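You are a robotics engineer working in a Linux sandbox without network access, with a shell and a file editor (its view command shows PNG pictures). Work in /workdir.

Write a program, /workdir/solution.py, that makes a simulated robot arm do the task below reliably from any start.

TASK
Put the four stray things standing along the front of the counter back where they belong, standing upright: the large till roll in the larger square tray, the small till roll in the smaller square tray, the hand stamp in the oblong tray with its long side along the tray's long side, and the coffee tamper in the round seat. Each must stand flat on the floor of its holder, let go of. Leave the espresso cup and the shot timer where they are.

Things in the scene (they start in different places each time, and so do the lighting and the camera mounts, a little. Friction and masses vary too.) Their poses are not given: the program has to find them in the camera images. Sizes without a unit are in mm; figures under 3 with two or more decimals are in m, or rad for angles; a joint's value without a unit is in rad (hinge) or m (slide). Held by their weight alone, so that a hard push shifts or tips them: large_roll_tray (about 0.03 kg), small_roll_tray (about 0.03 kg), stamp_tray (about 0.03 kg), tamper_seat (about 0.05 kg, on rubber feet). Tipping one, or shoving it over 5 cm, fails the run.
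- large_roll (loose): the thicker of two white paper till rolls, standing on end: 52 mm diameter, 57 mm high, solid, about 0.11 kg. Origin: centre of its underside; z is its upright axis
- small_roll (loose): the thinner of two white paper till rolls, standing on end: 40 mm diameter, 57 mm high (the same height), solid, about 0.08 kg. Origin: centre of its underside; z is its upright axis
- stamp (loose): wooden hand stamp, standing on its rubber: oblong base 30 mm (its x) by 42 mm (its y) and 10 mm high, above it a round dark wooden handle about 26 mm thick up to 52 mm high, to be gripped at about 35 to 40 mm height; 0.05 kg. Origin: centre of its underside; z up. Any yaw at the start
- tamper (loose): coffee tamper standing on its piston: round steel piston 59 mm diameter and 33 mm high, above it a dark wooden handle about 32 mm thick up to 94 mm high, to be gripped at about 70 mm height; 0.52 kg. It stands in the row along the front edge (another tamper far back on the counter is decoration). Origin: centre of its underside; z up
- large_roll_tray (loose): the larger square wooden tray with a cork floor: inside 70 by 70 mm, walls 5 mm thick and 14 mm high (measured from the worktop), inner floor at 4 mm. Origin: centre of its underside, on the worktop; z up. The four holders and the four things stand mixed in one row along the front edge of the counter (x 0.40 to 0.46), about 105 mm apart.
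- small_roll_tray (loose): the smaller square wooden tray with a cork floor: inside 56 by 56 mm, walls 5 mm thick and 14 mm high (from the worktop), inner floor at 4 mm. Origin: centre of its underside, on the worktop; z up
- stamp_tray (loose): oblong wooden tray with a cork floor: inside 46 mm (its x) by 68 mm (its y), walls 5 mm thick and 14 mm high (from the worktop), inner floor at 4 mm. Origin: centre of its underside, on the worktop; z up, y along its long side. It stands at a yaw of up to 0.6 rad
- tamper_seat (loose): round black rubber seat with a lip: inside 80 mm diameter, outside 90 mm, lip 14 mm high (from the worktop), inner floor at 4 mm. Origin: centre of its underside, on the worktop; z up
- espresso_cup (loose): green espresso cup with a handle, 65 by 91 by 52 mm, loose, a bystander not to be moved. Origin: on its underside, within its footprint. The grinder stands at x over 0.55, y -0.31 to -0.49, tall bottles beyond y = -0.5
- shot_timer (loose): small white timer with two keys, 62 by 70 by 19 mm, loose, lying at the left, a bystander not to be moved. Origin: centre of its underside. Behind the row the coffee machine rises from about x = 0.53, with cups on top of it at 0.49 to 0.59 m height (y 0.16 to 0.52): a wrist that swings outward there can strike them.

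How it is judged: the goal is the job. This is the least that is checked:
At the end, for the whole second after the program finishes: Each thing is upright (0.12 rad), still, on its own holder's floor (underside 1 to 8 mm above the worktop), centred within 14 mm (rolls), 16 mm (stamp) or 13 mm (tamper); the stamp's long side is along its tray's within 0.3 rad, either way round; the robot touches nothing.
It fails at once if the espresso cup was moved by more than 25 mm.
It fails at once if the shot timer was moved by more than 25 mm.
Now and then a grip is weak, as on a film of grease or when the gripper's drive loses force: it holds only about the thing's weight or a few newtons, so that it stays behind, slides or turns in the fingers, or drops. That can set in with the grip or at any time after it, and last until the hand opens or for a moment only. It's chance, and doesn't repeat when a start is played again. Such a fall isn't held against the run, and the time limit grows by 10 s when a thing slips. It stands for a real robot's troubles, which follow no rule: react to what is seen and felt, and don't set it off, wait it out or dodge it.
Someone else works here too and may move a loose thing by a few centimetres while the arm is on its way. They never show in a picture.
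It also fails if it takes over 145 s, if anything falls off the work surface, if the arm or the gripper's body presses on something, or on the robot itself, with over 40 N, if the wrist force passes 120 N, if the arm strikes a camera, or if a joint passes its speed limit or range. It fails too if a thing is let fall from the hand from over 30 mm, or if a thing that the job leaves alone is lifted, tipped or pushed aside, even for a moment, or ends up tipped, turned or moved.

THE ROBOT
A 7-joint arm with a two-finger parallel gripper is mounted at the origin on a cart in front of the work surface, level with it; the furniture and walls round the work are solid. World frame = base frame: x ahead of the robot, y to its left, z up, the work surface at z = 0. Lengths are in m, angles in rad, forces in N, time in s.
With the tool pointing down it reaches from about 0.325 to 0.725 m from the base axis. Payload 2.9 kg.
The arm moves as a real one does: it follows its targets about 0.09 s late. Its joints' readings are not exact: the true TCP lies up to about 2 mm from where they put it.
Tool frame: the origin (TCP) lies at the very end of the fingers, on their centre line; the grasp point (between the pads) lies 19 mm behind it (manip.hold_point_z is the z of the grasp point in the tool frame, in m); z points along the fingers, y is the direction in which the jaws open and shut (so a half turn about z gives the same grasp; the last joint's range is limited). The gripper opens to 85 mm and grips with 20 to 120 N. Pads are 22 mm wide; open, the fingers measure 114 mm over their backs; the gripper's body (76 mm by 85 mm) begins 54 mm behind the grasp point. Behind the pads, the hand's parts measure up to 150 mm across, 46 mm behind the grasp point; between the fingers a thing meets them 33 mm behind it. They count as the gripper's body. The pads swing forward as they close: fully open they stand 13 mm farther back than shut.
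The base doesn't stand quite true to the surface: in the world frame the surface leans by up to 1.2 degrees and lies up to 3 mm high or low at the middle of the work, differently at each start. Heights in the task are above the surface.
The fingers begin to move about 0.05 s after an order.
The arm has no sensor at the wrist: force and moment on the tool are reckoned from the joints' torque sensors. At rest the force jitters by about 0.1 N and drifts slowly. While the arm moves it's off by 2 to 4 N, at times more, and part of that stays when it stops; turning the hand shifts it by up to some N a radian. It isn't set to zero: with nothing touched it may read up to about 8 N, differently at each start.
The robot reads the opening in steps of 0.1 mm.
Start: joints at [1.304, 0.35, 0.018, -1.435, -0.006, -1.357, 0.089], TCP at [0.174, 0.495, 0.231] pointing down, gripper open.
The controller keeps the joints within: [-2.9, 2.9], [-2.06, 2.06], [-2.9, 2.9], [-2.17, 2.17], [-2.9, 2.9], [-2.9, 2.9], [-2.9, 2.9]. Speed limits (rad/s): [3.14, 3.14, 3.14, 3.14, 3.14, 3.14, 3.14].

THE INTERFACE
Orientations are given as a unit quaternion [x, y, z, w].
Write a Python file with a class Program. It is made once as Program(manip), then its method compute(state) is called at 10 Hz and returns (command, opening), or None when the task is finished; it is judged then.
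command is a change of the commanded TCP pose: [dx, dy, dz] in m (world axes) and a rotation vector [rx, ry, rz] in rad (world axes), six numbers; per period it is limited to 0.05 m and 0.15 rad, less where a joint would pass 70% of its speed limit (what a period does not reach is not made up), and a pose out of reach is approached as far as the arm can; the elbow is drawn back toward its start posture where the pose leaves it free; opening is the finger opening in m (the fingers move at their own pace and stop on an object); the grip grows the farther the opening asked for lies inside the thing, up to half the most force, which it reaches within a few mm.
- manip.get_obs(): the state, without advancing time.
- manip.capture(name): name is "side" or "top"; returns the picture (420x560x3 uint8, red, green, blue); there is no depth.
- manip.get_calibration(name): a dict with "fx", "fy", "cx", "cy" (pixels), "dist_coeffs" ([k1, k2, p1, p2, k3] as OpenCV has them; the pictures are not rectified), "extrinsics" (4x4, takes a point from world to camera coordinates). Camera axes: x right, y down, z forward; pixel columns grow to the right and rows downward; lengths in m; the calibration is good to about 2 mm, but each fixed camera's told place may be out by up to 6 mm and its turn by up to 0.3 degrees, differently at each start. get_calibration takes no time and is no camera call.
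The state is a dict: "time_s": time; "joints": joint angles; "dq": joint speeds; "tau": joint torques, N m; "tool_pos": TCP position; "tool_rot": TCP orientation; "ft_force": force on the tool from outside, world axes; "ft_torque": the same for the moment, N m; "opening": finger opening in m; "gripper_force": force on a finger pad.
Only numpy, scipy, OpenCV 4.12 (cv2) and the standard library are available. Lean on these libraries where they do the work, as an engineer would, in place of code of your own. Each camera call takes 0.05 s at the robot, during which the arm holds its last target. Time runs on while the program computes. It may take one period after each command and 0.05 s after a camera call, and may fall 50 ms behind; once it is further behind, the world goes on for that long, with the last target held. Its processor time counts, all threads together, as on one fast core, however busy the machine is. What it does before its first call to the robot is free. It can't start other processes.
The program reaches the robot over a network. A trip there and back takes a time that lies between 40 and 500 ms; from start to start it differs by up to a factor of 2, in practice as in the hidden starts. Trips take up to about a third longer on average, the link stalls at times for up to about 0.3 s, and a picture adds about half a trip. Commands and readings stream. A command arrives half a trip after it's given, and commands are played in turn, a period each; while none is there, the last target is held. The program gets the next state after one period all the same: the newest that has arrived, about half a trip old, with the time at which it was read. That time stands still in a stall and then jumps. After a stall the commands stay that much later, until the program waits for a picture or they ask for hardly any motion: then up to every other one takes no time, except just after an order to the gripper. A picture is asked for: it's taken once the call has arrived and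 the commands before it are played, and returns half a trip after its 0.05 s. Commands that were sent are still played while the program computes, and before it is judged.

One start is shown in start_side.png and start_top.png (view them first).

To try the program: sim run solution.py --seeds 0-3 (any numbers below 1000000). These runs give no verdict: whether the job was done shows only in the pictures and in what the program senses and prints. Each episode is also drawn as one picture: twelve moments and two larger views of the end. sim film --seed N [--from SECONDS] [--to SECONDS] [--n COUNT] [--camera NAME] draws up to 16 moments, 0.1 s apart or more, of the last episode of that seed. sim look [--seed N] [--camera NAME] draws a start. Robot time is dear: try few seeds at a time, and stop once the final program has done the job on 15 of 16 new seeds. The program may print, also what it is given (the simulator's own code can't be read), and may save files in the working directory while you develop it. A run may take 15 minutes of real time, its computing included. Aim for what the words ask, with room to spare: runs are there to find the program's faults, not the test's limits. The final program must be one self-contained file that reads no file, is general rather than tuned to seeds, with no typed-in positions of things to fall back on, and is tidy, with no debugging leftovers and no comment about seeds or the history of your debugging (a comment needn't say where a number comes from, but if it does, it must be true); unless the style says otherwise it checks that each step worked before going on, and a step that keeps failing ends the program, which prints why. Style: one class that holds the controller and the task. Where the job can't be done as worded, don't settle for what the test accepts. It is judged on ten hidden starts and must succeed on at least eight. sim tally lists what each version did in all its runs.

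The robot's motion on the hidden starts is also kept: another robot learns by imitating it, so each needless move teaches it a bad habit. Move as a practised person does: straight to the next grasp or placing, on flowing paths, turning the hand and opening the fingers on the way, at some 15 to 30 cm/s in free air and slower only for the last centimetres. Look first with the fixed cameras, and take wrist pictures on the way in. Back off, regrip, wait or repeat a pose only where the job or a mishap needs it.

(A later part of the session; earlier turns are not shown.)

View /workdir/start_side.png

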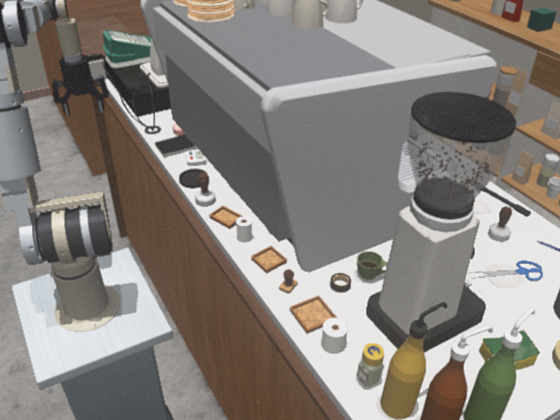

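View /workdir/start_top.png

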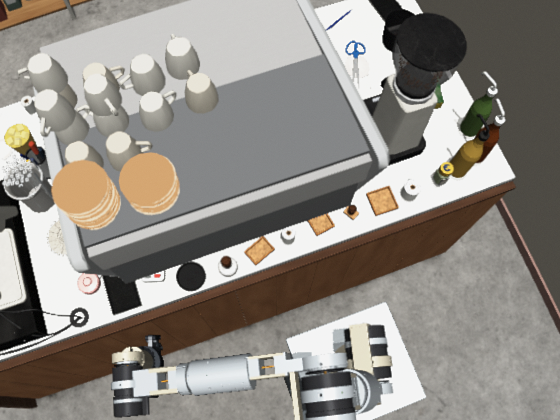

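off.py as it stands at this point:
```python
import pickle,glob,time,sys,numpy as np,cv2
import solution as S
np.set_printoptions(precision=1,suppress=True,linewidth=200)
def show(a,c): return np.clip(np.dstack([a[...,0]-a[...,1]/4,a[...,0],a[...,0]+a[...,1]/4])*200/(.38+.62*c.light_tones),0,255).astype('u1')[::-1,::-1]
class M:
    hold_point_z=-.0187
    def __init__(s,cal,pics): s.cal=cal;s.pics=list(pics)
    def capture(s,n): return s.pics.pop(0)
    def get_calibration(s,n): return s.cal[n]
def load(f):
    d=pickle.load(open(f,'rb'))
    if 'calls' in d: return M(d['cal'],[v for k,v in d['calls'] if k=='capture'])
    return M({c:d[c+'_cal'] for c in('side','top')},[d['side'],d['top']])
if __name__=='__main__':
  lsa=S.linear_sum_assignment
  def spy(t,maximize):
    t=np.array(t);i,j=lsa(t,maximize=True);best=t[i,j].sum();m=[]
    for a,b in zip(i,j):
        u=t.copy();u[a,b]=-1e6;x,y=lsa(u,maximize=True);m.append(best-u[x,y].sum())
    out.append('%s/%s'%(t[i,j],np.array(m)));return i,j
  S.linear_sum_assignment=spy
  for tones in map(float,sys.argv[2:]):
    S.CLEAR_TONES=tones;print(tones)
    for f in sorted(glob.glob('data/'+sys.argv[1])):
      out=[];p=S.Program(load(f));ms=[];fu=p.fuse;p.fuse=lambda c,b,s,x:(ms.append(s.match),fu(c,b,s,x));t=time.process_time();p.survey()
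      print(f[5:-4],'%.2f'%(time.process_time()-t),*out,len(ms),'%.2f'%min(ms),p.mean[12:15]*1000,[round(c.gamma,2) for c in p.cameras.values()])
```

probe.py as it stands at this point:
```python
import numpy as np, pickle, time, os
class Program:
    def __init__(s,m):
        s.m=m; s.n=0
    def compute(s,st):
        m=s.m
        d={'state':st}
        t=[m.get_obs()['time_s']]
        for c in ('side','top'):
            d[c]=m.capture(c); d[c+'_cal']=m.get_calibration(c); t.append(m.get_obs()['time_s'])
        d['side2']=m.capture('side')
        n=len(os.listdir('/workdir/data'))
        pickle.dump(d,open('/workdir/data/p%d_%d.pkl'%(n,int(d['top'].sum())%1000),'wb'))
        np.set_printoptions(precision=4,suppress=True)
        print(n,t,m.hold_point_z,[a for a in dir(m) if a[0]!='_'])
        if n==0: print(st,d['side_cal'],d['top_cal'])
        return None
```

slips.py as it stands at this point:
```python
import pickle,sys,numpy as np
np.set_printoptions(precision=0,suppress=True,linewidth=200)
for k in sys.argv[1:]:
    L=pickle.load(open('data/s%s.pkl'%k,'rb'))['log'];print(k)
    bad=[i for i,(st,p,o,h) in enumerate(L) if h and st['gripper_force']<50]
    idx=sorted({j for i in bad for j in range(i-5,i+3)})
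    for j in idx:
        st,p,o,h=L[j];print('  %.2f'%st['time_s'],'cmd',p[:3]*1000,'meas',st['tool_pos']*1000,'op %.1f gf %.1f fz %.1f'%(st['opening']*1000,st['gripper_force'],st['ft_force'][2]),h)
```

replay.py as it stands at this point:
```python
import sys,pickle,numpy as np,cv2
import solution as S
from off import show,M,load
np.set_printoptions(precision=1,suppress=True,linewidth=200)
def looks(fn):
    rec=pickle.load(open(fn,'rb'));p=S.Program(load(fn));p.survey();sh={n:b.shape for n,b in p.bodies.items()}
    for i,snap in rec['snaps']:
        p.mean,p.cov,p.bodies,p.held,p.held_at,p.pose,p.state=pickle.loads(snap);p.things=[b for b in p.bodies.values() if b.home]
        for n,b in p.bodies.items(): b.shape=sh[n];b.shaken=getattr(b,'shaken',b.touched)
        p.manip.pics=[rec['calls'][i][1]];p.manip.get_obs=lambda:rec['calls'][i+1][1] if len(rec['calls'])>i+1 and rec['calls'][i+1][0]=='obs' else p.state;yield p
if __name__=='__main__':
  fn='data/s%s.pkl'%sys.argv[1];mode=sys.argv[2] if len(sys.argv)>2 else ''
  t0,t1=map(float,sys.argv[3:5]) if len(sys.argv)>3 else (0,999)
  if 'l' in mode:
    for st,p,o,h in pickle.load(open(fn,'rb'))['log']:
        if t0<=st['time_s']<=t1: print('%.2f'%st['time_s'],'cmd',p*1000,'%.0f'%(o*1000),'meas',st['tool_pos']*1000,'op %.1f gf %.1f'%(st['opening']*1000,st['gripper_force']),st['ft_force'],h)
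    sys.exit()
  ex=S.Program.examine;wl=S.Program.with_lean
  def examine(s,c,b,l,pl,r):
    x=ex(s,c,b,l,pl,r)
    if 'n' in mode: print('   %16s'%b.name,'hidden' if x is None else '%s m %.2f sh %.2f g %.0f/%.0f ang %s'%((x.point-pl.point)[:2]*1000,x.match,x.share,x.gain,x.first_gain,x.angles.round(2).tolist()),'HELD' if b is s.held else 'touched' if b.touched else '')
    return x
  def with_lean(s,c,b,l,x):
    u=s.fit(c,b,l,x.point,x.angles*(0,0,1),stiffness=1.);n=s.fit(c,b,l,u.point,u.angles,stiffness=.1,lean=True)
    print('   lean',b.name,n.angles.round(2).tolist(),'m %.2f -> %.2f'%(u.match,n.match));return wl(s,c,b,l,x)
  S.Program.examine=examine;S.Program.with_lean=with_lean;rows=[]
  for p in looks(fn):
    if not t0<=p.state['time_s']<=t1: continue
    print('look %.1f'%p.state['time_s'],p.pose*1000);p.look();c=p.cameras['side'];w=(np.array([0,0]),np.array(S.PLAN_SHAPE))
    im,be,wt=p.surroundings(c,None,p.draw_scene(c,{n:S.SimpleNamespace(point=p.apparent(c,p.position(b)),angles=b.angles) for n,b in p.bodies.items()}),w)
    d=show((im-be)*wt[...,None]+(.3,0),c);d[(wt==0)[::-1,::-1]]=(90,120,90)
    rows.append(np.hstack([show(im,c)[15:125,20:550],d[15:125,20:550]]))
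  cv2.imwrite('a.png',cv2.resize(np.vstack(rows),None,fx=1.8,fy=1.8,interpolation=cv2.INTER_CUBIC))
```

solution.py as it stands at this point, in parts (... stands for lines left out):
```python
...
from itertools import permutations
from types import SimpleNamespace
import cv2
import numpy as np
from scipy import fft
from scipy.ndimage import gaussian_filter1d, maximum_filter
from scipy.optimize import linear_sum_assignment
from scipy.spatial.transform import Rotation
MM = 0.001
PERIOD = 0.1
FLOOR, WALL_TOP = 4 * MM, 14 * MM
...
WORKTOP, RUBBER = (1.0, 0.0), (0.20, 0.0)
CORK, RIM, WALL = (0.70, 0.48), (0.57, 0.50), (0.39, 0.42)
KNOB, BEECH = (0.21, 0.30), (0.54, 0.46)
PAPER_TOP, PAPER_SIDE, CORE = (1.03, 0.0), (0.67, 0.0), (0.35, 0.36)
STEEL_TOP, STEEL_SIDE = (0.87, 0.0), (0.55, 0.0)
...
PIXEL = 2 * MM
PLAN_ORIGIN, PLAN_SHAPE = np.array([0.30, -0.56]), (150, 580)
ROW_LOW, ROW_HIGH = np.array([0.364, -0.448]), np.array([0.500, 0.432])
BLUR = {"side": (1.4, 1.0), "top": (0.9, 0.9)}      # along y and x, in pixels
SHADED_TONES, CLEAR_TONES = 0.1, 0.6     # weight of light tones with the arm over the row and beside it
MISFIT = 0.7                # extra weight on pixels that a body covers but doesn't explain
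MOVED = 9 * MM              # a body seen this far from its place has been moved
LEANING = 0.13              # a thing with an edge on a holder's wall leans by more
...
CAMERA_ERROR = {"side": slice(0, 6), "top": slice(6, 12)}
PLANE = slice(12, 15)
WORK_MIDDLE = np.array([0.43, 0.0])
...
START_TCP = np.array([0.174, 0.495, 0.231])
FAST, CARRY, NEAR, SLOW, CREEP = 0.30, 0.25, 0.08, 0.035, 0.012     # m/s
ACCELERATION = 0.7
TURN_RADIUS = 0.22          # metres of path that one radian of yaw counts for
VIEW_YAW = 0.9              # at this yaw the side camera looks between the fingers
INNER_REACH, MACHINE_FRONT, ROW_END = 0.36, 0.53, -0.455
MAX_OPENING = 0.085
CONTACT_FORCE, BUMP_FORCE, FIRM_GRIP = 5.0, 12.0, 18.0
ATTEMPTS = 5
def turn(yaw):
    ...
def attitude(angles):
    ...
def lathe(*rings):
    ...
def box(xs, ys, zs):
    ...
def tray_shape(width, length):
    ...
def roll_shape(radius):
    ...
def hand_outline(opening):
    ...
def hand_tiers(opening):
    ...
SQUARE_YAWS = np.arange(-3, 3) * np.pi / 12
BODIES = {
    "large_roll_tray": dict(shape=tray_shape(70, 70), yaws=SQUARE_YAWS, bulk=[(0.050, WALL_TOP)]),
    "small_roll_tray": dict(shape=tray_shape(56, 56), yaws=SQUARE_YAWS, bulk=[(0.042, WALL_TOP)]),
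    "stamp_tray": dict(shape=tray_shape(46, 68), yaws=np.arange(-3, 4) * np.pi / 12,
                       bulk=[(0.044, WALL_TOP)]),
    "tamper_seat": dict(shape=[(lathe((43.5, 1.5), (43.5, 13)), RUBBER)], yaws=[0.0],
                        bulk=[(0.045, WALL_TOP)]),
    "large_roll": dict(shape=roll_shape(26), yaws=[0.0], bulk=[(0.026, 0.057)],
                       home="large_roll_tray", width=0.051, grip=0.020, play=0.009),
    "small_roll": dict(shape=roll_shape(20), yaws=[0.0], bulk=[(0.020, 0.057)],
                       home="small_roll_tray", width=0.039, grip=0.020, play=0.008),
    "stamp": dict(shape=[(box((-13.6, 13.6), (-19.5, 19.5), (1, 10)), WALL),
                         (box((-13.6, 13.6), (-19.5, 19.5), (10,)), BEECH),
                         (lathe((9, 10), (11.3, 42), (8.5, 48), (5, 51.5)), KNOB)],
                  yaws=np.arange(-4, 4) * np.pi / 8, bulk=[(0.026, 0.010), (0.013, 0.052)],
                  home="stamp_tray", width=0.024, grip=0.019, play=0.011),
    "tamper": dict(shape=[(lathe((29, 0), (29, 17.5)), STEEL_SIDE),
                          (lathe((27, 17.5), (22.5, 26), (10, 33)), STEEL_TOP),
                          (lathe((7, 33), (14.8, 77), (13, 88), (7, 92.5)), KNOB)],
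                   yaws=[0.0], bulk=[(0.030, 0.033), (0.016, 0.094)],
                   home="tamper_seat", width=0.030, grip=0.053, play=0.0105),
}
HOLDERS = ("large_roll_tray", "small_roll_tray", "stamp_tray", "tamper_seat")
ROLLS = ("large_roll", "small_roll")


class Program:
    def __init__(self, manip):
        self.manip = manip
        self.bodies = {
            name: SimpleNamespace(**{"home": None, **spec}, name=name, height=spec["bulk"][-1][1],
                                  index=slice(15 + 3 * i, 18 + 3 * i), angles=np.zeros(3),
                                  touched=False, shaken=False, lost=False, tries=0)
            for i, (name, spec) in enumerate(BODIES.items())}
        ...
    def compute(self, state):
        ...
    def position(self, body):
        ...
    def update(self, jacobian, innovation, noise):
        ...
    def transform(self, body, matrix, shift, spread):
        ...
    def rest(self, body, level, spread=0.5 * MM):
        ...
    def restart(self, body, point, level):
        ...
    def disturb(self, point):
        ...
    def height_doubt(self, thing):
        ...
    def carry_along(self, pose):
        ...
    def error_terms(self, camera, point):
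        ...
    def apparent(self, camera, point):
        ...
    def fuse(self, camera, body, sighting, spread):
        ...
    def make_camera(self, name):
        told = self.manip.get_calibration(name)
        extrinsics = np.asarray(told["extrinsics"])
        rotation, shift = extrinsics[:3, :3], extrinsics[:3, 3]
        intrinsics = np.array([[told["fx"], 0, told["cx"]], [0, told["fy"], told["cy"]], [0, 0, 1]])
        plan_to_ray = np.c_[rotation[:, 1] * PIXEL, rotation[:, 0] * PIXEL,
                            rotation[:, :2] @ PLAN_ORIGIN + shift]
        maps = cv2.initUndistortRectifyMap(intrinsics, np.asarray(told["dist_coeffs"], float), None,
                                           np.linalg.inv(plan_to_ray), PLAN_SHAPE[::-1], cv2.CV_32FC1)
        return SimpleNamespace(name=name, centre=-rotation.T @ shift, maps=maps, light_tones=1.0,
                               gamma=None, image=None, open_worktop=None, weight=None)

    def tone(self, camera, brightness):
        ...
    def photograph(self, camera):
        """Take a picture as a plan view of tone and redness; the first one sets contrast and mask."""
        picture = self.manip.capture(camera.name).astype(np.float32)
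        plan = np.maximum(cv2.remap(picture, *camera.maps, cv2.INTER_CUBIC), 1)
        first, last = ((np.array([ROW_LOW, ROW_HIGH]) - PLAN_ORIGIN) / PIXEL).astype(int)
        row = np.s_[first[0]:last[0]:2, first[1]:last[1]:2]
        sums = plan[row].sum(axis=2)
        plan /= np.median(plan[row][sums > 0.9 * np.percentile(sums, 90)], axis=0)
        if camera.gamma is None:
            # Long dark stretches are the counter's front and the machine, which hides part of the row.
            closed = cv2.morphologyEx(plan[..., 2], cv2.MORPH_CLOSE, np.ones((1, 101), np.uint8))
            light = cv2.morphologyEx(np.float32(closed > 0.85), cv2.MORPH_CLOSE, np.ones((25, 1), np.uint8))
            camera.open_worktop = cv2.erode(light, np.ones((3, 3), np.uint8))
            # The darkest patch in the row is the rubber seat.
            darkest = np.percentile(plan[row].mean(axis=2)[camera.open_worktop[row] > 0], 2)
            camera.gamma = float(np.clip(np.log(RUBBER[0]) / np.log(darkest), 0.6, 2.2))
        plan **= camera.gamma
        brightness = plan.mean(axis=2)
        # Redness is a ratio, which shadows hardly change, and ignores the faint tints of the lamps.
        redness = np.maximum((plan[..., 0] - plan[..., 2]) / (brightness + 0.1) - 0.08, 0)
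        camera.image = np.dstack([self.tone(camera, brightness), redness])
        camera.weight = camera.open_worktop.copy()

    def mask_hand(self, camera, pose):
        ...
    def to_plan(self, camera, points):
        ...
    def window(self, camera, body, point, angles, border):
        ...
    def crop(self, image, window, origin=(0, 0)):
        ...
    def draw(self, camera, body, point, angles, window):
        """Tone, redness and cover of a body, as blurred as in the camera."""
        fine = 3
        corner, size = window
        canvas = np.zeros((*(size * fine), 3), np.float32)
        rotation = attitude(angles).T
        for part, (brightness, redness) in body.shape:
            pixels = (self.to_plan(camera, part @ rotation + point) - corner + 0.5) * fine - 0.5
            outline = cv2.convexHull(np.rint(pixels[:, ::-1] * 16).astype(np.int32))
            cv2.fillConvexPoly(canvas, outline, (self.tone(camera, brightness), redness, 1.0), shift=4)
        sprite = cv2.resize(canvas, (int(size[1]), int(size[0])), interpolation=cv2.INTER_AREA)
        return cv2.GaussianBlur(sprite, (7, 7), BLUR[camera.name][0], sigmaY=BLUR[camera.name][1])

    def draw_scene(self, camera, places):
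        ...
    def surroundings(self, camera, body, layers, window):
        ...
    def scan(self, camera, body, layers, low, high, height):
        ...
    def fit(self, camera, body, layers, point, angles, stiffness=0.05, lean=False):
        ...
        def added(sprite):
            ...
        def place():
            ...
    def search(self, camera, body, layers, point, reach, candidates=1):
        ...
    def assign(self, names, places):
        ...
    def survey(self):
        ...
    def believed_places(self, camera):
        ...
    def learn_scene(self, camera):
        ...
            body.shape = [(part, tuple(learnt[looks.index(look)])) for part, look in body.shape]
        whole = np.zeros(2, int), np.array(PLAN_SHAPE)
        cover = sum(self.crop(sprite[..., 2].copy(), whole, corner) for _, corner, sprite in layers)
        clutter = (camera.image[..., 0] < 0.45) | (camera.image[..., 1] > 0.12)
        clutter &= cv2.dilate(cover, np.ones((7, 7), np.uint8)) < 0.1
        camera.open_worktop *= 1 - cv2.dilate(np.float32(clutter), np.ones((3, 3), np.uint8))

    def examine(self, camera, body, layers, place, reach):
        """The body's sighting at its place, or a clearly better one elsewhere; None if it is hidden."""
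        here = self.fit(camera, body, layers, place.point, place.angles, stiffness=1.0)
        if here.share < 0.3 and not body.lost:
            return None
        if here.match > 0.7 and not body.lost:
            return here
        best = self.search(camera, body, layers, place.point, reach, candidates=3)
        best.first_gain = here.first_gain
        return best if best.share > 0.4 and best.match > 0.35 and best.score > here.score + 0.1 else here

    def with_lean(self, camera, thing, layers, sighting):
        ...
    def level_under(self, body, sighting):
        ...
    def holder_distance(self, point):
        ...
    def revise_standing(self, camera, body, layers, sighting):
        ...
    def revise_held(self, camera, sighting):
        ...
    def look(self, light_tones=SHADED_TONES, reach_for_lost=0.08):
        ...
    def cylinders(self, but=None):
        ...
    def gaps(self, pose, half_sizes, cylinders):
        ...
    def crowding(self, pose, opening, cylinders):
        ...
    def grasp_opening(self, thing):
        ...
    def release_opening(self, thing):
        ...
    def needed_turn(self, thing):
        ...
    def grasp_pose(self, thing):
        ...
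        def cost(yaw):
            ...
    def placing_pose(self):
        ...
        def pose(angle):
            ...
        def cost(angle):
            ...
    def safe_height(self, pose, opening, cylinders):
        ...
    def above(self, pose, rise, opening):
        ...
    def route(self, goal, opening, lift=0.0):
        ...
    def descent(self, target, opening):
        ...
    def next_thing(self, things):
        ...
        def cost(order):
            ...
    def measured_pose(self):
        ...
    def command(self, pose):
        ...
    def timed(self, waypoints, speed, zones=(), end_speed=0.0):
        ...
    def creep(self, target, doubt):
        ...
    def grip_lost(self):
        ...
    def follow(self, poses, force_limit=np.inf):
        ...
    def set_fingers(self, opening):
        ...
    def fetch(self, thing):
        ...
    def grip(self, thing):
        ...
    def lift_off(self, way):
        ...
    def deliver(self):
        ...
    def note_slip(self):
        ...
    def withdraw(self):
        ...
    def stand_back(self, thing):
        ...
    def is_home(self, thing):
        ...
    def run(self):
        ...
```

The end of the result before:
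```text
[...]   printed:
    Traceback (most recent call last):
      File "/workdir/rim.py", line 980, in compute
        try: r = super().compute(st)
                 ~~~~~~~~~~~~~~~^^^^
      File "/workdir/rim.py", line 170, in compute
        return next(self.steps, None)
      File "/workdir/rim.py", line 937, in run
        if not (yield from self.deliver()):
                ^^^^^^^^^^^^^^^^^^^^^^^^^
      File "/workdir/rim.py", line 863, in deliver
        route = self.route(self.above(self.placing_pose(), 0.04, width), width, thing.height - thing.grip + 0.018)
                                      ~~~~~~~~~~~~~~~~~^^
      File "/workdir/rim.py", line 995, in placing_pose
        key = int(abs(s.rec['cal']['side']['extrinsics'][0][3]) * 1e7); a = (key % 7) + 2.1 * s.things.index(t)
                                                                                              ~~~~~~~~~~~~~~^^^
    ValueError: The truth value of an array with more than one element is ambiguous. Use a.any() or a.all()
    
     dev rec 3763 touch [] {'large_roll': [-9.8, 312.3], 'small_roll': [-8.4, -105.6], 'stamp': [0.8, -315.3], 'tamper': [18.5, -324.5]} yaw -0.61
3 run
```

```bash
cd /workdir; wc -l solution.py; sed -i 's/s.things.index(t)/list(BODIES).index(t.name)/g' rim.py; cat > sv2.py <<'E'
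from off import *
p=S.Program(load('data/s%s.pkl'%sys.argv[1]));raw=p.manip.pics[:2]
a=p.assign
def assign(n,pl):
    r=a(n,pl);print({k:v*1000 for k,v in r.items()});return r
p.assign=assign
lsa=S.linear_sum_assignment
S.linear_sum_assignment=lambda t,maximize:(print(np.array(t)),lsa(t,maximize=True))[1]
try:p.survey()
except Exception as e:print(e)
r=[]
for c,pic in zip(p.cameras.values(),raw):
    print(c.gamma);d=show(c.image,c);d[(c.weight==0)[::-1,::-1]]=(90,120,90)
    r.append(np.vstack([cv2.remap(pic,*c.maps,cv2.INTER_CUBIC)[::-1,::-1,::-1][15:125],d[15:125]]))
cv2.imwrite('a.png',cv2.resize(np.vstack(r),None,fx=3,fy=3,interpolation=cv2.INTER_CUBIC))
E
python3 sv2.py 7310
```

View /workdir/a.png

```text
942 solution.py
[[ -55.5  334.7  208.1   54.6   31.4  -26.9]
 [  15.2  240.7  262.   125.2   39.   -13.4]
 [  10.3  246.7  225.7  184.4   65.3   -2.5]
 [ 424.4 -235.3 -143.8 -312.3 -192.8  -49.3]]
{'large_roll_tray': array([416., 136.,   0.]), 'small_roll_tray': array([416., 348.,   0.]), 'stamp_tray': array([ 444., -284.,    0.]), 'tamper_seat': array([444., -68.,   0.])}
[[103.3  18.6  46.3   0.1]
 [-54.4  70.9 -14.    1.5]]
{'stamp': array([436.,  40.,   0.]), 'tamper': array([412., 240.,   0.])}
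[[ -8.3  -0.8 -11.4 -14.5]
 [  1.6  -0.   -7.1  -7.6]]
{'large_roll': array([ 496., -448.,    0.]), 'small_roll': array([448., 288.,   0.])}
neither camera shows the large_roll
1.081034507151824
0.8291801221062327
```

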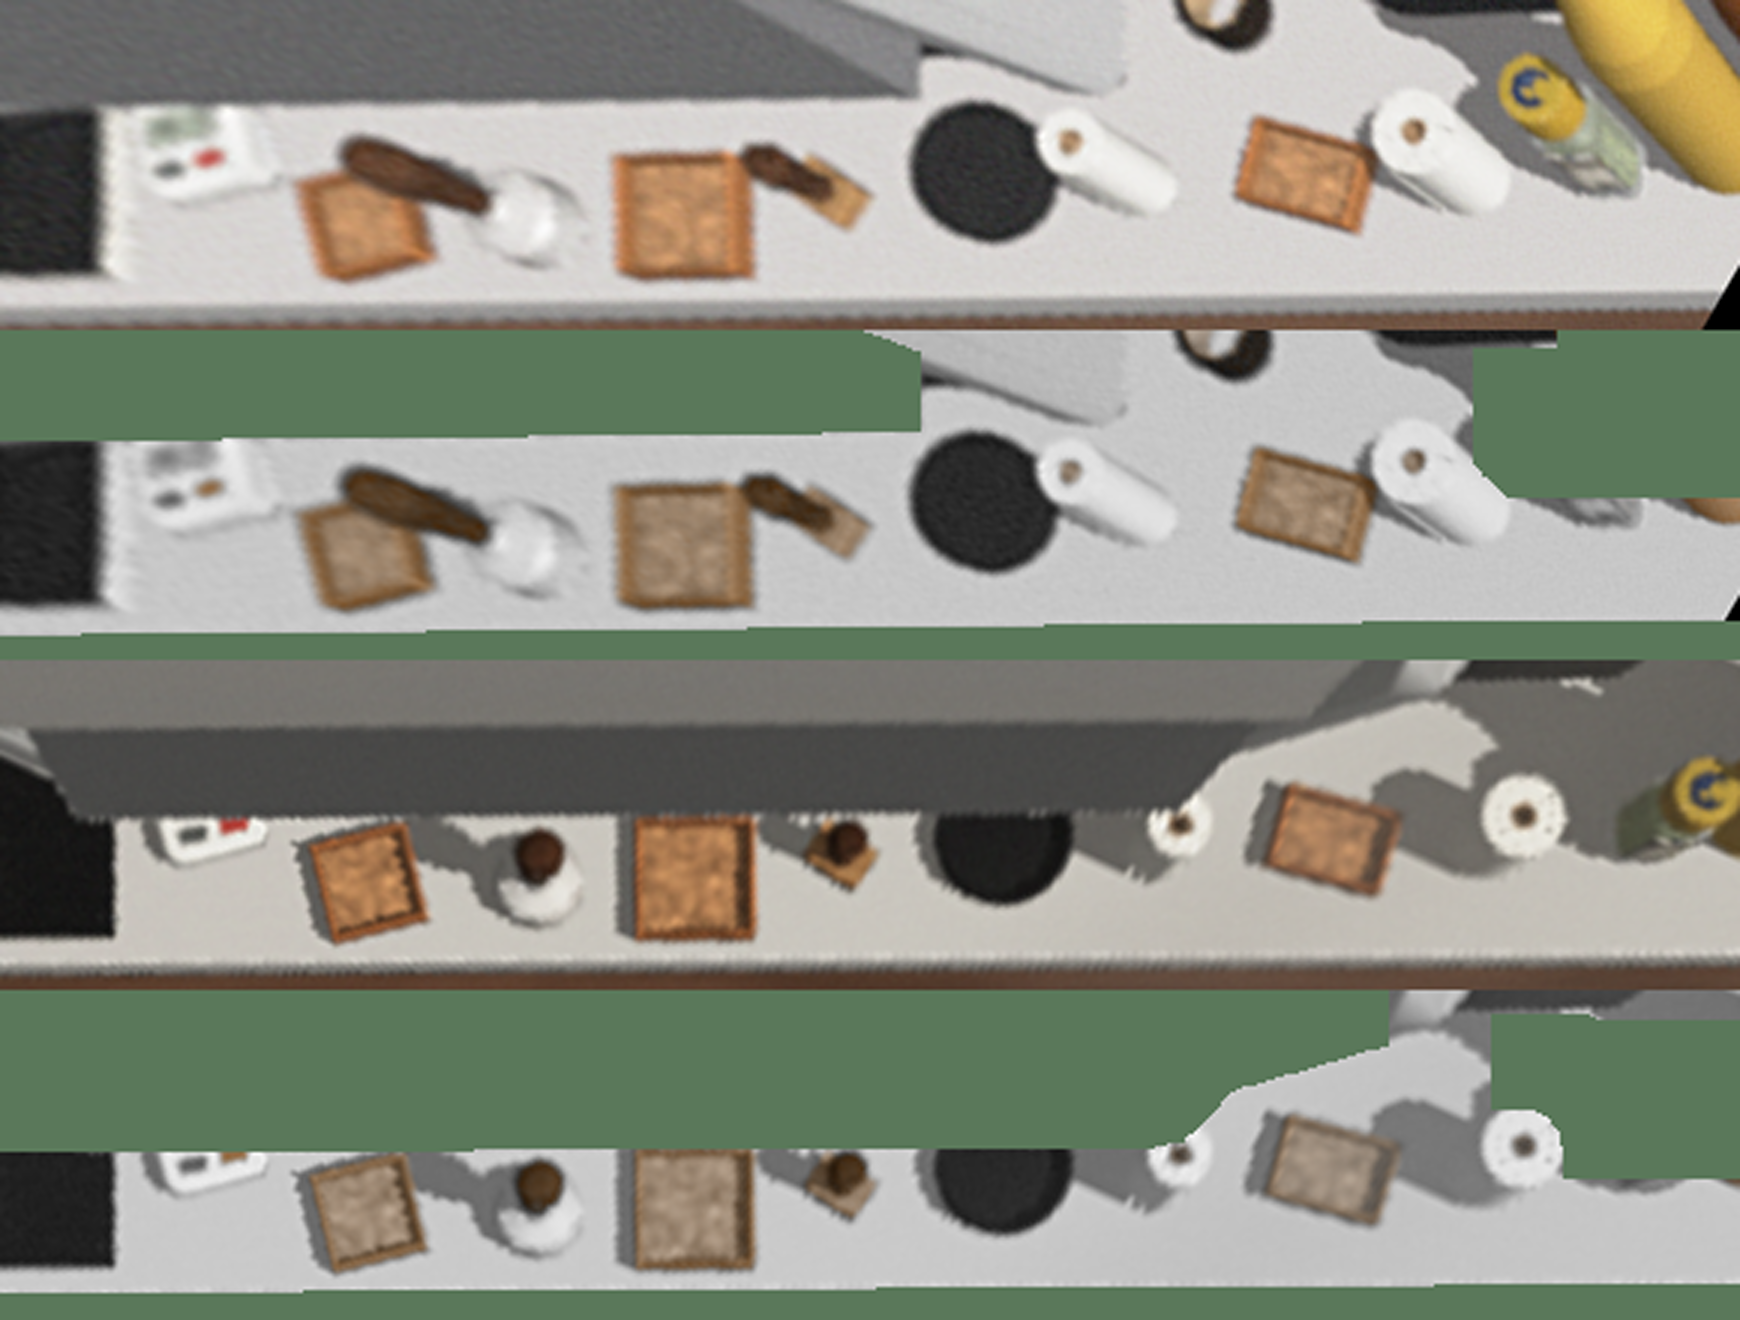

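```bash
cd /workdir; cat > probe.py <<'E'
import pickle
class Program:
    def __init__(s,m): s.m=m
    def compute(s,st):
        d={}
        for c in ('side','top'): d[c]=s.m.capture(c); d[c+'_cal']=s.m.get_calibration(c)
        pickle.dump(d,open('/workdir/data/q%04d.pkl'%(abs(d['side_cal']['extrinsics'][0][3])*1e7%1e4),'wb'))
E
sim run probe.py --seeds 100-131 | tail -1
python3 - <<'E'
s=open('solution.py').read()
def rep(a,b):
    global s
    assert s.count(a)==1,a
    s=s.replace(a,b)
rep('''ROLLS = ("large_roll", "small_roll")
''','''ROLLS = ("large_roll", "small_roll")
# What both rolls show in any light: the brown core in the white top.
ROLL_TOP = SimpleNamespace(name="roll_top", home=True, yaws=[0.0],
                           shape=[(lathe((17, 57)), PAPER_TOP), (lathe((6, 57)), CORE)])
''')
rep("gamma=None, image=None, open_worktop=None, weight=None)","gamma=None, looks={}, image=None, open_worktop=None, weight=None)")
rep('''            closed = cv2.morphologyEx(plan[..., 2], cv2.MORPH_CLOSE, np.ones((1, 101), np.uint8))
''','''            blue = plan[..., 2].copy()
            blue[:, :first[1] // 2] = 1
            closed = cv2.morphologyEx(blue, cv2.MORPH_CLOSE, np.ones((1, 201), np.uint8))
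''')
rep('''        for part, (brightness, redness) in body.shape:
''','''        for part, look in body.shape:
            brightness, redness = camera.looks.get((body.name, look), look)
''')
a=s.index("    def assign(");b=s.index("    def examine(")
s=s[:a]+'''    def assign(self, bodies, places):
        """Points at which the bodies best explain what the placed ones leave unexplained."""
        gains = 0
        for camera in self.cameras.values():
            layers = self.draw_scene(camera, places[camera.name])
            scans = [self.scan(camera, body, layers, ROW_LOW, ROW_HIGH, 0.0)[0] for body in bodies]
            gains = gains + maximum_filter(scans, (1, 3, 3))
        grid = np.indices(gains.shape[1:]).reshape(2, -1).T * 2 * PIXEL + ROW_LOW
        gains = gains.reshape(len(bodies), -1)
        for place in places["side"].values():
            gains[:, np.linalg.norm(grid - place.point[:2], axis=1) < 0.06] = -1e6
        spots, unclaimed = [], gains.max(axis=0)
        for _ in range(len(bodies) + 2):
            distance = np.linalg.norm(grid - grid[unclaimed.argmax()], axis=1)
            spots.append(distance < 0.025)
            unclaimed[distance < 0.075] = -np.inf
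        table = [[gain[spot].max() for spot in spots] for gain in gains]
        return [np.r_[grid[spots[j]][gains[i, spots[j]].argmax()], 0.0]
                for i, j in zip(*linear_sum_assignment(table, maximize=True))]

    def learn_looks(self, camera, body, layers, place):
        """Take the looks of the body's surfaces in this light from the picture; returns how well they fit."""
        window = self.window(camera, body, place.point, place.angles, 3)
        image, behind, weight = self.surroundings(camera, body, layers, window)
        looks = list({look: None for _, look in body.shape})
        marked = (SimpleNamespace(name=None, shape=[(part, (0.0, float(own == look))) for part, own in body.shape])
                  for look in looks)
        covers = np.dstack([self.draw(camera, one, place.point, place.angles, window)[..., 1] for one in marked])
        own_light = (image - (1 - covers.sum(axis=2, keepdims=True)) * behind).reshape(-1, 2)
        covers, weight = covers.reshape(-1, len(looks)), weight.reshape(-1, 1)
        prior = 5 * np.eye(len(looks))
        learnt = np.linalg.solve((covers * weight).T @ covers + prior, (covers * weight).T @ own_light + prior @ looks)
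        camera.looks.update({(body.name, look): tuple(new) for look, new in zip(looks, learnt)})
        return (weight * ((image - behind).reshape(-1, 2) ** 2 - (own_light - covers @ learnt) ** 2)).sum()

    def rough_places(self):
        """For each camera, where the bodies appear; those of the strongest contrast are sought first."""
        places = {name: {} for name in self.cameras}
        for names in (HOLDERS, ("stamp", "tamper"), ROLLS):
            bodies = [ROLL_TOP if name in ROLLS else self.bodies[name] for name in names]
            points = self.assign(bodies, places)
            scenes = [(camera, self.draw_scene(camera, places[camera.name])) for camera in self.cameras.values()]
            found = [[self.search(camera, body, layers, point, 0.016) for camera, layers in scenes]
                     for body, point in zip(bodies, points)]
            if names is ROLLS:
                names = max(permutations(ROLLS), key=lambda order: sum(
                    self.learn_looks(camera, self.bodies[name], layers, sighting)
                    for name, pair in zip(order, found) for (camera, layers), sighting in zip(scenes, pair)))
            for name, pair in zip(names, found):
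                if max(sighting.score for sighting in pair) < 0.15:
                    raise RuntimeError(f"neither camera shows the {name}")
                for (camera, _), sighting in zip(scenes, pair):
                    places[camera.name][name] = sighting
        return places

    def survey(self):
        """Find all eight bodies with both cameras."""
        for camera in self.cameras.values():
            self.photograph(camera)
        places = self.rough_places()
        for name, body in self.bodies.items():
            clearest = max((seen[name] for seen in places.values()), key=lambda sighting: sighting.score)
            self.restart(body, clearest.point, 0.0)
            body.angles = clearest.angles
        for camera in self.cameras.values():
            for name, rough in places[camera.name].items():
                layers = self.draw_scene(camera, places[camera.name])
                self.learn_looks(camera, self.bodies[name], layers, rough)
            for name, rough in places[camera.name].items():
                if rough.share > 0.4 and rough.match > -0.5:
                    sighting = self.fit(camera, self.bodies[name], layers, rough.point, rough.angles)
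                    self.fuse(camera, self.bodies[name], sighting, MM)
        self.mask_clutter(self.cameras["side"])

    def believed_places(self, camera):
        return {name: SimpleNamespace(point=self.apparent(camera, self.position(body)), angles=body.angles)
                for name, body in self.bodies.items()}

    def mask_clutter(self, camera):
        """Leave out of later pictures whatever is dark or coloured and is none of the eight bodies."""
        whole = np.zeros(2, int), np.array(PLAN_SHAPE)
        cover = sum(self.crop(sprite[..., 2].copy(), whole, corner)
                    for _, corner, sprite in self.draw_scene(camera, self.believed_places(camera)))
        clutter = (camera.image[..., 0] < 0.35) | (camera.image[..., 1] > 0.12)
        clutter &= cv2.dilate(cover, np.ones((9, 9), np.uint8)) < 0.1
        camera.open_worktop *= 1 - cv2.dilate(np.float32(clutter), np.ones((3, 3), np.uint8))

'''+s[b:]
open('solution.py','w').write(s)
r=open('replay.py').read().replace("for n,b in p.bodies.items(): b.shape=sh[n]","for n,b in p.bodies.items(): b.shape=S.BODIES[n]['shape']");open('replay.py','w').write(r)
E
cat > surv.py <<'E'
from off import *
lsa=S.linear_sum_assignment
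def spy(t,maximize):
    t=np.array(t);i,j=lsa(t,maximize=True);best=t[i,j].sum();m=[]
    for a,b in zip(i,j):
        u=t.copy();u[a,b]=-1e6;x,y=lsa(u,maximize=True);m.append(best-u[x,y].sum())
    out.append('%.0f'%min(m) if len(out)<2 else str(t[0]));return i,j
S.linear_sum_assignment=spy
rows=[];seen=set()
for f in sorted(glob.glob('data/'+sys.argv[1])):
    out=[];p=S.Program(load(f));key=p.cameras['side'].centre.tobytes()
    if key in seen: continue
    seen.add(key);raw=p.manip.pics[0]
    F=[];fu=p.fuse;p.fuse=lambda c,b,s,x:(F.append((c,b,s)),fu(c,b,s,x));G=[];ll=p.learn_looks;p.learn_looks=lambda *a:(G.append(ll(*a)),G[-1])[1]
    rp=p.rough_places;PL=[];p.rough_places=lambda:(PL.append(rp()),PL[0])[1]
    t=time.process_time()
    try:p.survey()
    except RuntimeError as e: print(f,e,out);continue
    t=time.process_time()-t;res=[]
    for c,b,s in F:
        P=p.position(b);ray=P+(0,0,b.height/2)-c.centre;res.append(np.linalg.norm(np.c_[np.eye(2),-ray[:2]/ray[2]]@(s.point-p.apparent(c,P)))*1000)
    sc=min(max(PL[0][c][n].score for c in PL[0]) for n in p.bodies)
    print(f[5:-4],'%.2f'%t,*out,'size %.1f'%abs(sum(G[:4])-sum(G[4:8])),'n',len(F),'res %.1f %s'%(max(res),F[np.argmax(res)][1].name),'minscore %.2f'%sc,p.mean[12:15]*1000)
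    c=p.cameras['side'];im=cv2.remap(raw,*c.maps,cv2.INTER_CUBIC)[::-1,::-1,::-1].copy()
    for n,b in p.bodies.items():
        r,k=p.to_plan(c,p.position(b)[None])[0];cv2.putText(im,{'large_roll':'L','small_roll':'S','stamp':'st','tamper':'T','large_roll_tray':'L','small_roll_tray':'S','stamp_tray':'st','tamper_seat':'T'}[n],(int(579-k)-4,122),0,.4,(255,255,0) if b.home else (0,255,255),1);cv2.circle(im,(int(579-k),int(149-r)),1,(0,0,255),-1)
    cv2.putText(im,f[5:-4],(30,55),0,.4,(0,255,0),1);rows.append(im[40:126,30:540])
while len(rows)%3: rows.append(rows[0]*0)
cv2.imwrite('a.png',cv2.resize(np.vstack([np.hstack(rows[i:i+3]) for i in range(0,len(rows),3)]),None,fx=1.3,fy=1.3))
E
OMP_NUM_THREADS=1 python3 surv.py '[pqs]*'
```

View /workdir/a.png

```text
32 run
p0_857 0.34 110 74 [26.4  5.8  0.   0. ] size 75.3 n 16 res 0.8 tamper minscore 0.94 [-0.   1.7 11. ]
p1_560 0.33 76 108 [8.5 4.7 0.  0. ] size 69.5 n 16 res 0.9 tamper minscore 0.74 [ 0.2  1.1 14.8]
p2_814 0.31 59 113 [28.1  6.7  0.   0. ] size 121.1 n 16 res 0.3 large_roll_tray minscore 0.94 [-0.4  0.9 -3.4]
p3_435 0.32 99 124 [29.4  3.   0.   0. ] size 93.7 n 16 res 1.1 small_roll minscore 0.99 [-0.7 -1.8  3. ]
p4_56 0.33 93 38 [25.2  6.   0.   0. ] size 132.8 n 16 res 0.8 tamper minscore 0.81 [ 0.  -0.7  0.9]
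p5_439 0.33 91 111 [4.6 3.8 0.  0. ] size 98.8 n 16 res 0.5 tamper_seat minscore 0.99 [0.5 0.3 0.5]
p6_495 0.32 109 98 [6.  4.8 0.  0. ] size 125.4 n 16 res 0.5 large_roll_tray minscore 0.69 [ 0.1 -0.5 20.5]
p7_765 0.32 116 121 [5.9 5.6 0.  0. ] size 135.2 n 16 res 0.5 small_roll minscore 0.96 [-0.1  0.4 15.7]
q0317 0.31 112 93 [5.7 4.1 0.  0. ] size 81.2 n 16 res 0.4 small_roll minscore 0.81 [-0.5 -0.6  3. ]
q0530 0.32 46 7 [9.3 1.  0.  0. ] size 29.1 n 15 res 1.0 large_roll minscore 0.74 [  0.8   1.9 -18.3]
q0831 0.31 30 81 [18.1  4.1  0.   0. ] size 128.7 n 16 res 0.5 tamper minscore 0.53 [ -0.  -0. -13.]
q0892 0.34 81 35 [2.5 0.8 0.  0. ] size 20.3 n 16 res 5.5 large_roll_tray minscore 0.58 [ 0.6  1.1 -5.8]
q0901 0.33 113 75 [ 3.3  3.3  0.  -0. ] size 22.0 n 16 res 0.8 tamper_seat minscore 0.85 [-0.2  0.1 15.9]
q1686 0.33 102 100 [29.4 12.1  0.   0. ] size 155.6 n 16 res 0.6 small_roll minscore 0.79 [-0.6 -0.4 11.5]
q2125 0.33 112 71 [7.1 4.7 0.  0. ] size 132.9 n 16 res 0.7 stamp minscore 0.93 [-0.   0.6  6.7]
q2292 0.34 133 92 [11.2  4.6  0.   0. ] size 99.3 n 16 res 0.3 tamper_seat minscore 0.62 [-0.2  0.2 -0.3]
q2688 0.33 103 88 [6.4 4.3 0.  0. ] size 121.9 n 16 res 0.5 small_roll minscore 0.67 [-0.2  0.8 10.8]
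q2985 0.32 89 38 [22.6  2.7  0.   0. ] size 144.5 n 16 res 0.4 tamper minscore 0.66 [-0.8 -1.2  2.9]
q3061 0.36 1 86 [ 3.5  3.1  0.7 -0. ] size 93.9 n 16 res 10.9 stamp_tray minscore 0.62 [-0.3 -2.4  7.7]
q3132 0.33 72 53 [13.7  9.1  0.   0. ] size 28.2 n 14 res 0.7 tamper minscore 0.80 [-1.2  0.5 10.7]
q3400 0.33 86 80 [18.5  4.9  0.   0. ] size 79.3 n 16 res 0.4 large_roll minscore 0.49 [-0.4 -0.3 -9.7]
q3866 0.32 95 118 [15.6  2.9  0.   0. ] size 101.2 n 16 res 0.7 tamper_seat minscore 0.86 [0.6 1.1 3.7]
q4152 0.34 61 111 [37.2  4.5  0.3  0. ] size 97.5 n 15 res 0.4 tamper_seat minscore 0.93 [-0.9  0.4 -6. ]
q4319 0.35 114 122 [18.2  6.4  0.9  0. ] size 21.0 n 16 res 0.8 large_roll minscore 0.77 [-0.3  1.8  1.8]
q4462 0.33 100 19 [23.   4.9  0.   0. ] size 99.8 n 16 res 0.7 small_roll minscore 0.86 [ 0.1 -1.   5.7]
q4719 0.33 85 69 [27.  1.  0.  0.] size 86.1 n 14 res 0.3 small_roll_tray minscore 0.83 [-0.1 -0.7 10.4]
q6353 0.33 105 102 [5.2 5.1 0.  0. ] size 62.2 n 16 res 0.3 tamper minscore 0.93 [-0.3 -0.7  8.8]
q6657 0.34 117 59 [17.7  5.   0.   0. ] size 74.9 n 16 res 0.7 large_roll minscore 0.82 [ 0.2 -1.4 -9. ]
q6795 0.34 99 100 [5.3 3.8 0.  0. ] size 161.3 n 16 res 0.4 tamper minscore 0.79 [-0.3  1.4 -8.2]
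q6802 0.36 91 46 [31.9  4.2  0.   0. ] size 62.8 n 16 res 0.6 tamper minscore 0.85 [-0.3 -1.2 15.9]
q6826 0.35 100 96 [28.3  6.4  0.   0. ] size 102.8 n 16 res 1.1 large_roll minscore 0.89 [-0.3 -1.2  8.5]
q6985 0.35 114 55 [15.5  6.4  0.   0. ] size 110.5 n 16 res 1.0 tamper minscore 0.99 [-0.1 -1.  -3. ]
q7744 0.34 86 122 [12.   4.2  0.   0. ] size 97.7 n 16 res 0.5 small_roll minscore 0.81 [  0.4   2.5 -12.6]
q7910 0.35 96 97 [5.4 4.2 0.  0. ] size 77.0 n 15 res 1.2 tamper minscore 0.70 [ 0.4  3.6 10. ]
q8025 0.35 40 62 [18.7  7.9  0.   0. ] size 38.8 n 16 res 0.8 stamp minscore 0.53 [-0.2  1.   6.4]
q8175 0.34 128 103 [5.1 4.8 0.  0. ] size 81.8 n 16 res 0.8 tamper minscore 0.89 [  0.1   2.7 -12.8]
q8653 0.34 106 52 [9.5 6.4 0.  0. ] size 142.2 n 16 res 0.8 tamper minscore 0.80 [ 0.1 -1.1 -5.3]
q9163 0.34 94 105 [5.3 4.5 0.  0. ] size 105.8 n 16 res 0.4 small_roll minscore 0.82 [-0.   0.6 12. ]
q9239 0.34 108 111 [21.8  5.5  0.   0. ] size 195.0 n 16 res 0.6 tamper_seat minscore 0.76 [-0.   0.9 -4. ]
q9513 0.35 98 23 [47.8 10.7  0.   0. ] size 139.2 n 16 res 0.4 large_roll minscore 0.87 [-0.3  0.2 -1.5]
s0219 0.35 111 98 [6.2 3.1 0.  0. ] size 98.3 n 16 res 0.5 small_roll minscore 0.92 [-0.5  0.  13.4]
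s0529 0.35 85 62 [22.9 15.8  0.   0. ] size 58.0 n 16 res 0.5 tamper minscore 0.89 [-0.6 -1.7 15. ]
s2095 0.35 105 129 [12.4  5.7  0.   0. ] size 42.6 n 16 res 0.6 large_roll minscore 0.98 [-0.1 -0.3  6.4]
s3040 0.35 101 99 [6.3 4.  0.  0. ] size 118.7 n 16 res 0.3 large_roll minscore 0.85 [  0.3  -0.1 -10.1]
s3763 0.36 92 46 [17.7  7.1  0.2  0. ] size 144.6 n 16 res 0.6 tamper minscore 0.92 [ 0.2 -0.8 -0.7]
s4334 0.34 91 59 [4.8 4.5 0.  0. ] size 49.4 n 16 res 0.5 stamp_tray minscore 0.82 [-0.6  0.4 -6.6]
s4413 0.34 76 75 [26.   6.3  0.4  0. ] size 126.1 n 16 res 0.5 tamper minscore 0.72 [ 0.4 -1.1 13. ]
s5458 0.35 121 73 [5.2 3.3 0.  0. ] size 125.5 n 16 res 0.4 large_roll minscore 0.98 [ 0.2  0.2 -2.7]
s5631 0.36 66 46 [25.2 12.9  0.   0. ] size 143.9 n 16 res 0.5 large_roll minscore 0.80 [-0.5 -0.3 12.9]
s6075 0.36 84 60 [5.  3.3 0.  0. ] size 74.8 n 16 res 0.9 tamper minscore 0.81 [-0.6 -0.9 -8.8]
s6399 0.36 104 103 [6.1 4.1 0.  0. ] size 75.4 n 16 res 0.4 large_roll minscore 0.85 [ 0.   0.4 10.8]
s7271 0.35 100 94 [15.   6.4  0.   0. ] size 130.5 n 16 res 0.4 large_roll minscore 0.77 [ 0.   0.6 -9.4]
s7310 0.36 96 72 [8.3 4.  0.  0. ] size 62.6 n 16 res 0.7 tamper_seat minscore 0.85 [  0.1   2.6 -19.7]
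s7654 0.36 58 86 [18.7  3.5  0.   0. ] size 94.7 n 16 res 2.3 tamper minscore 0.96 [ 0.   2.9 -3.6]
s8754 0.36 135 123 [19.3  6.8  0.7  0. ] size 161.9 n 16 res 0.3 stamp minscore 1.00 [-0.3 -0.2 -2.6]
```

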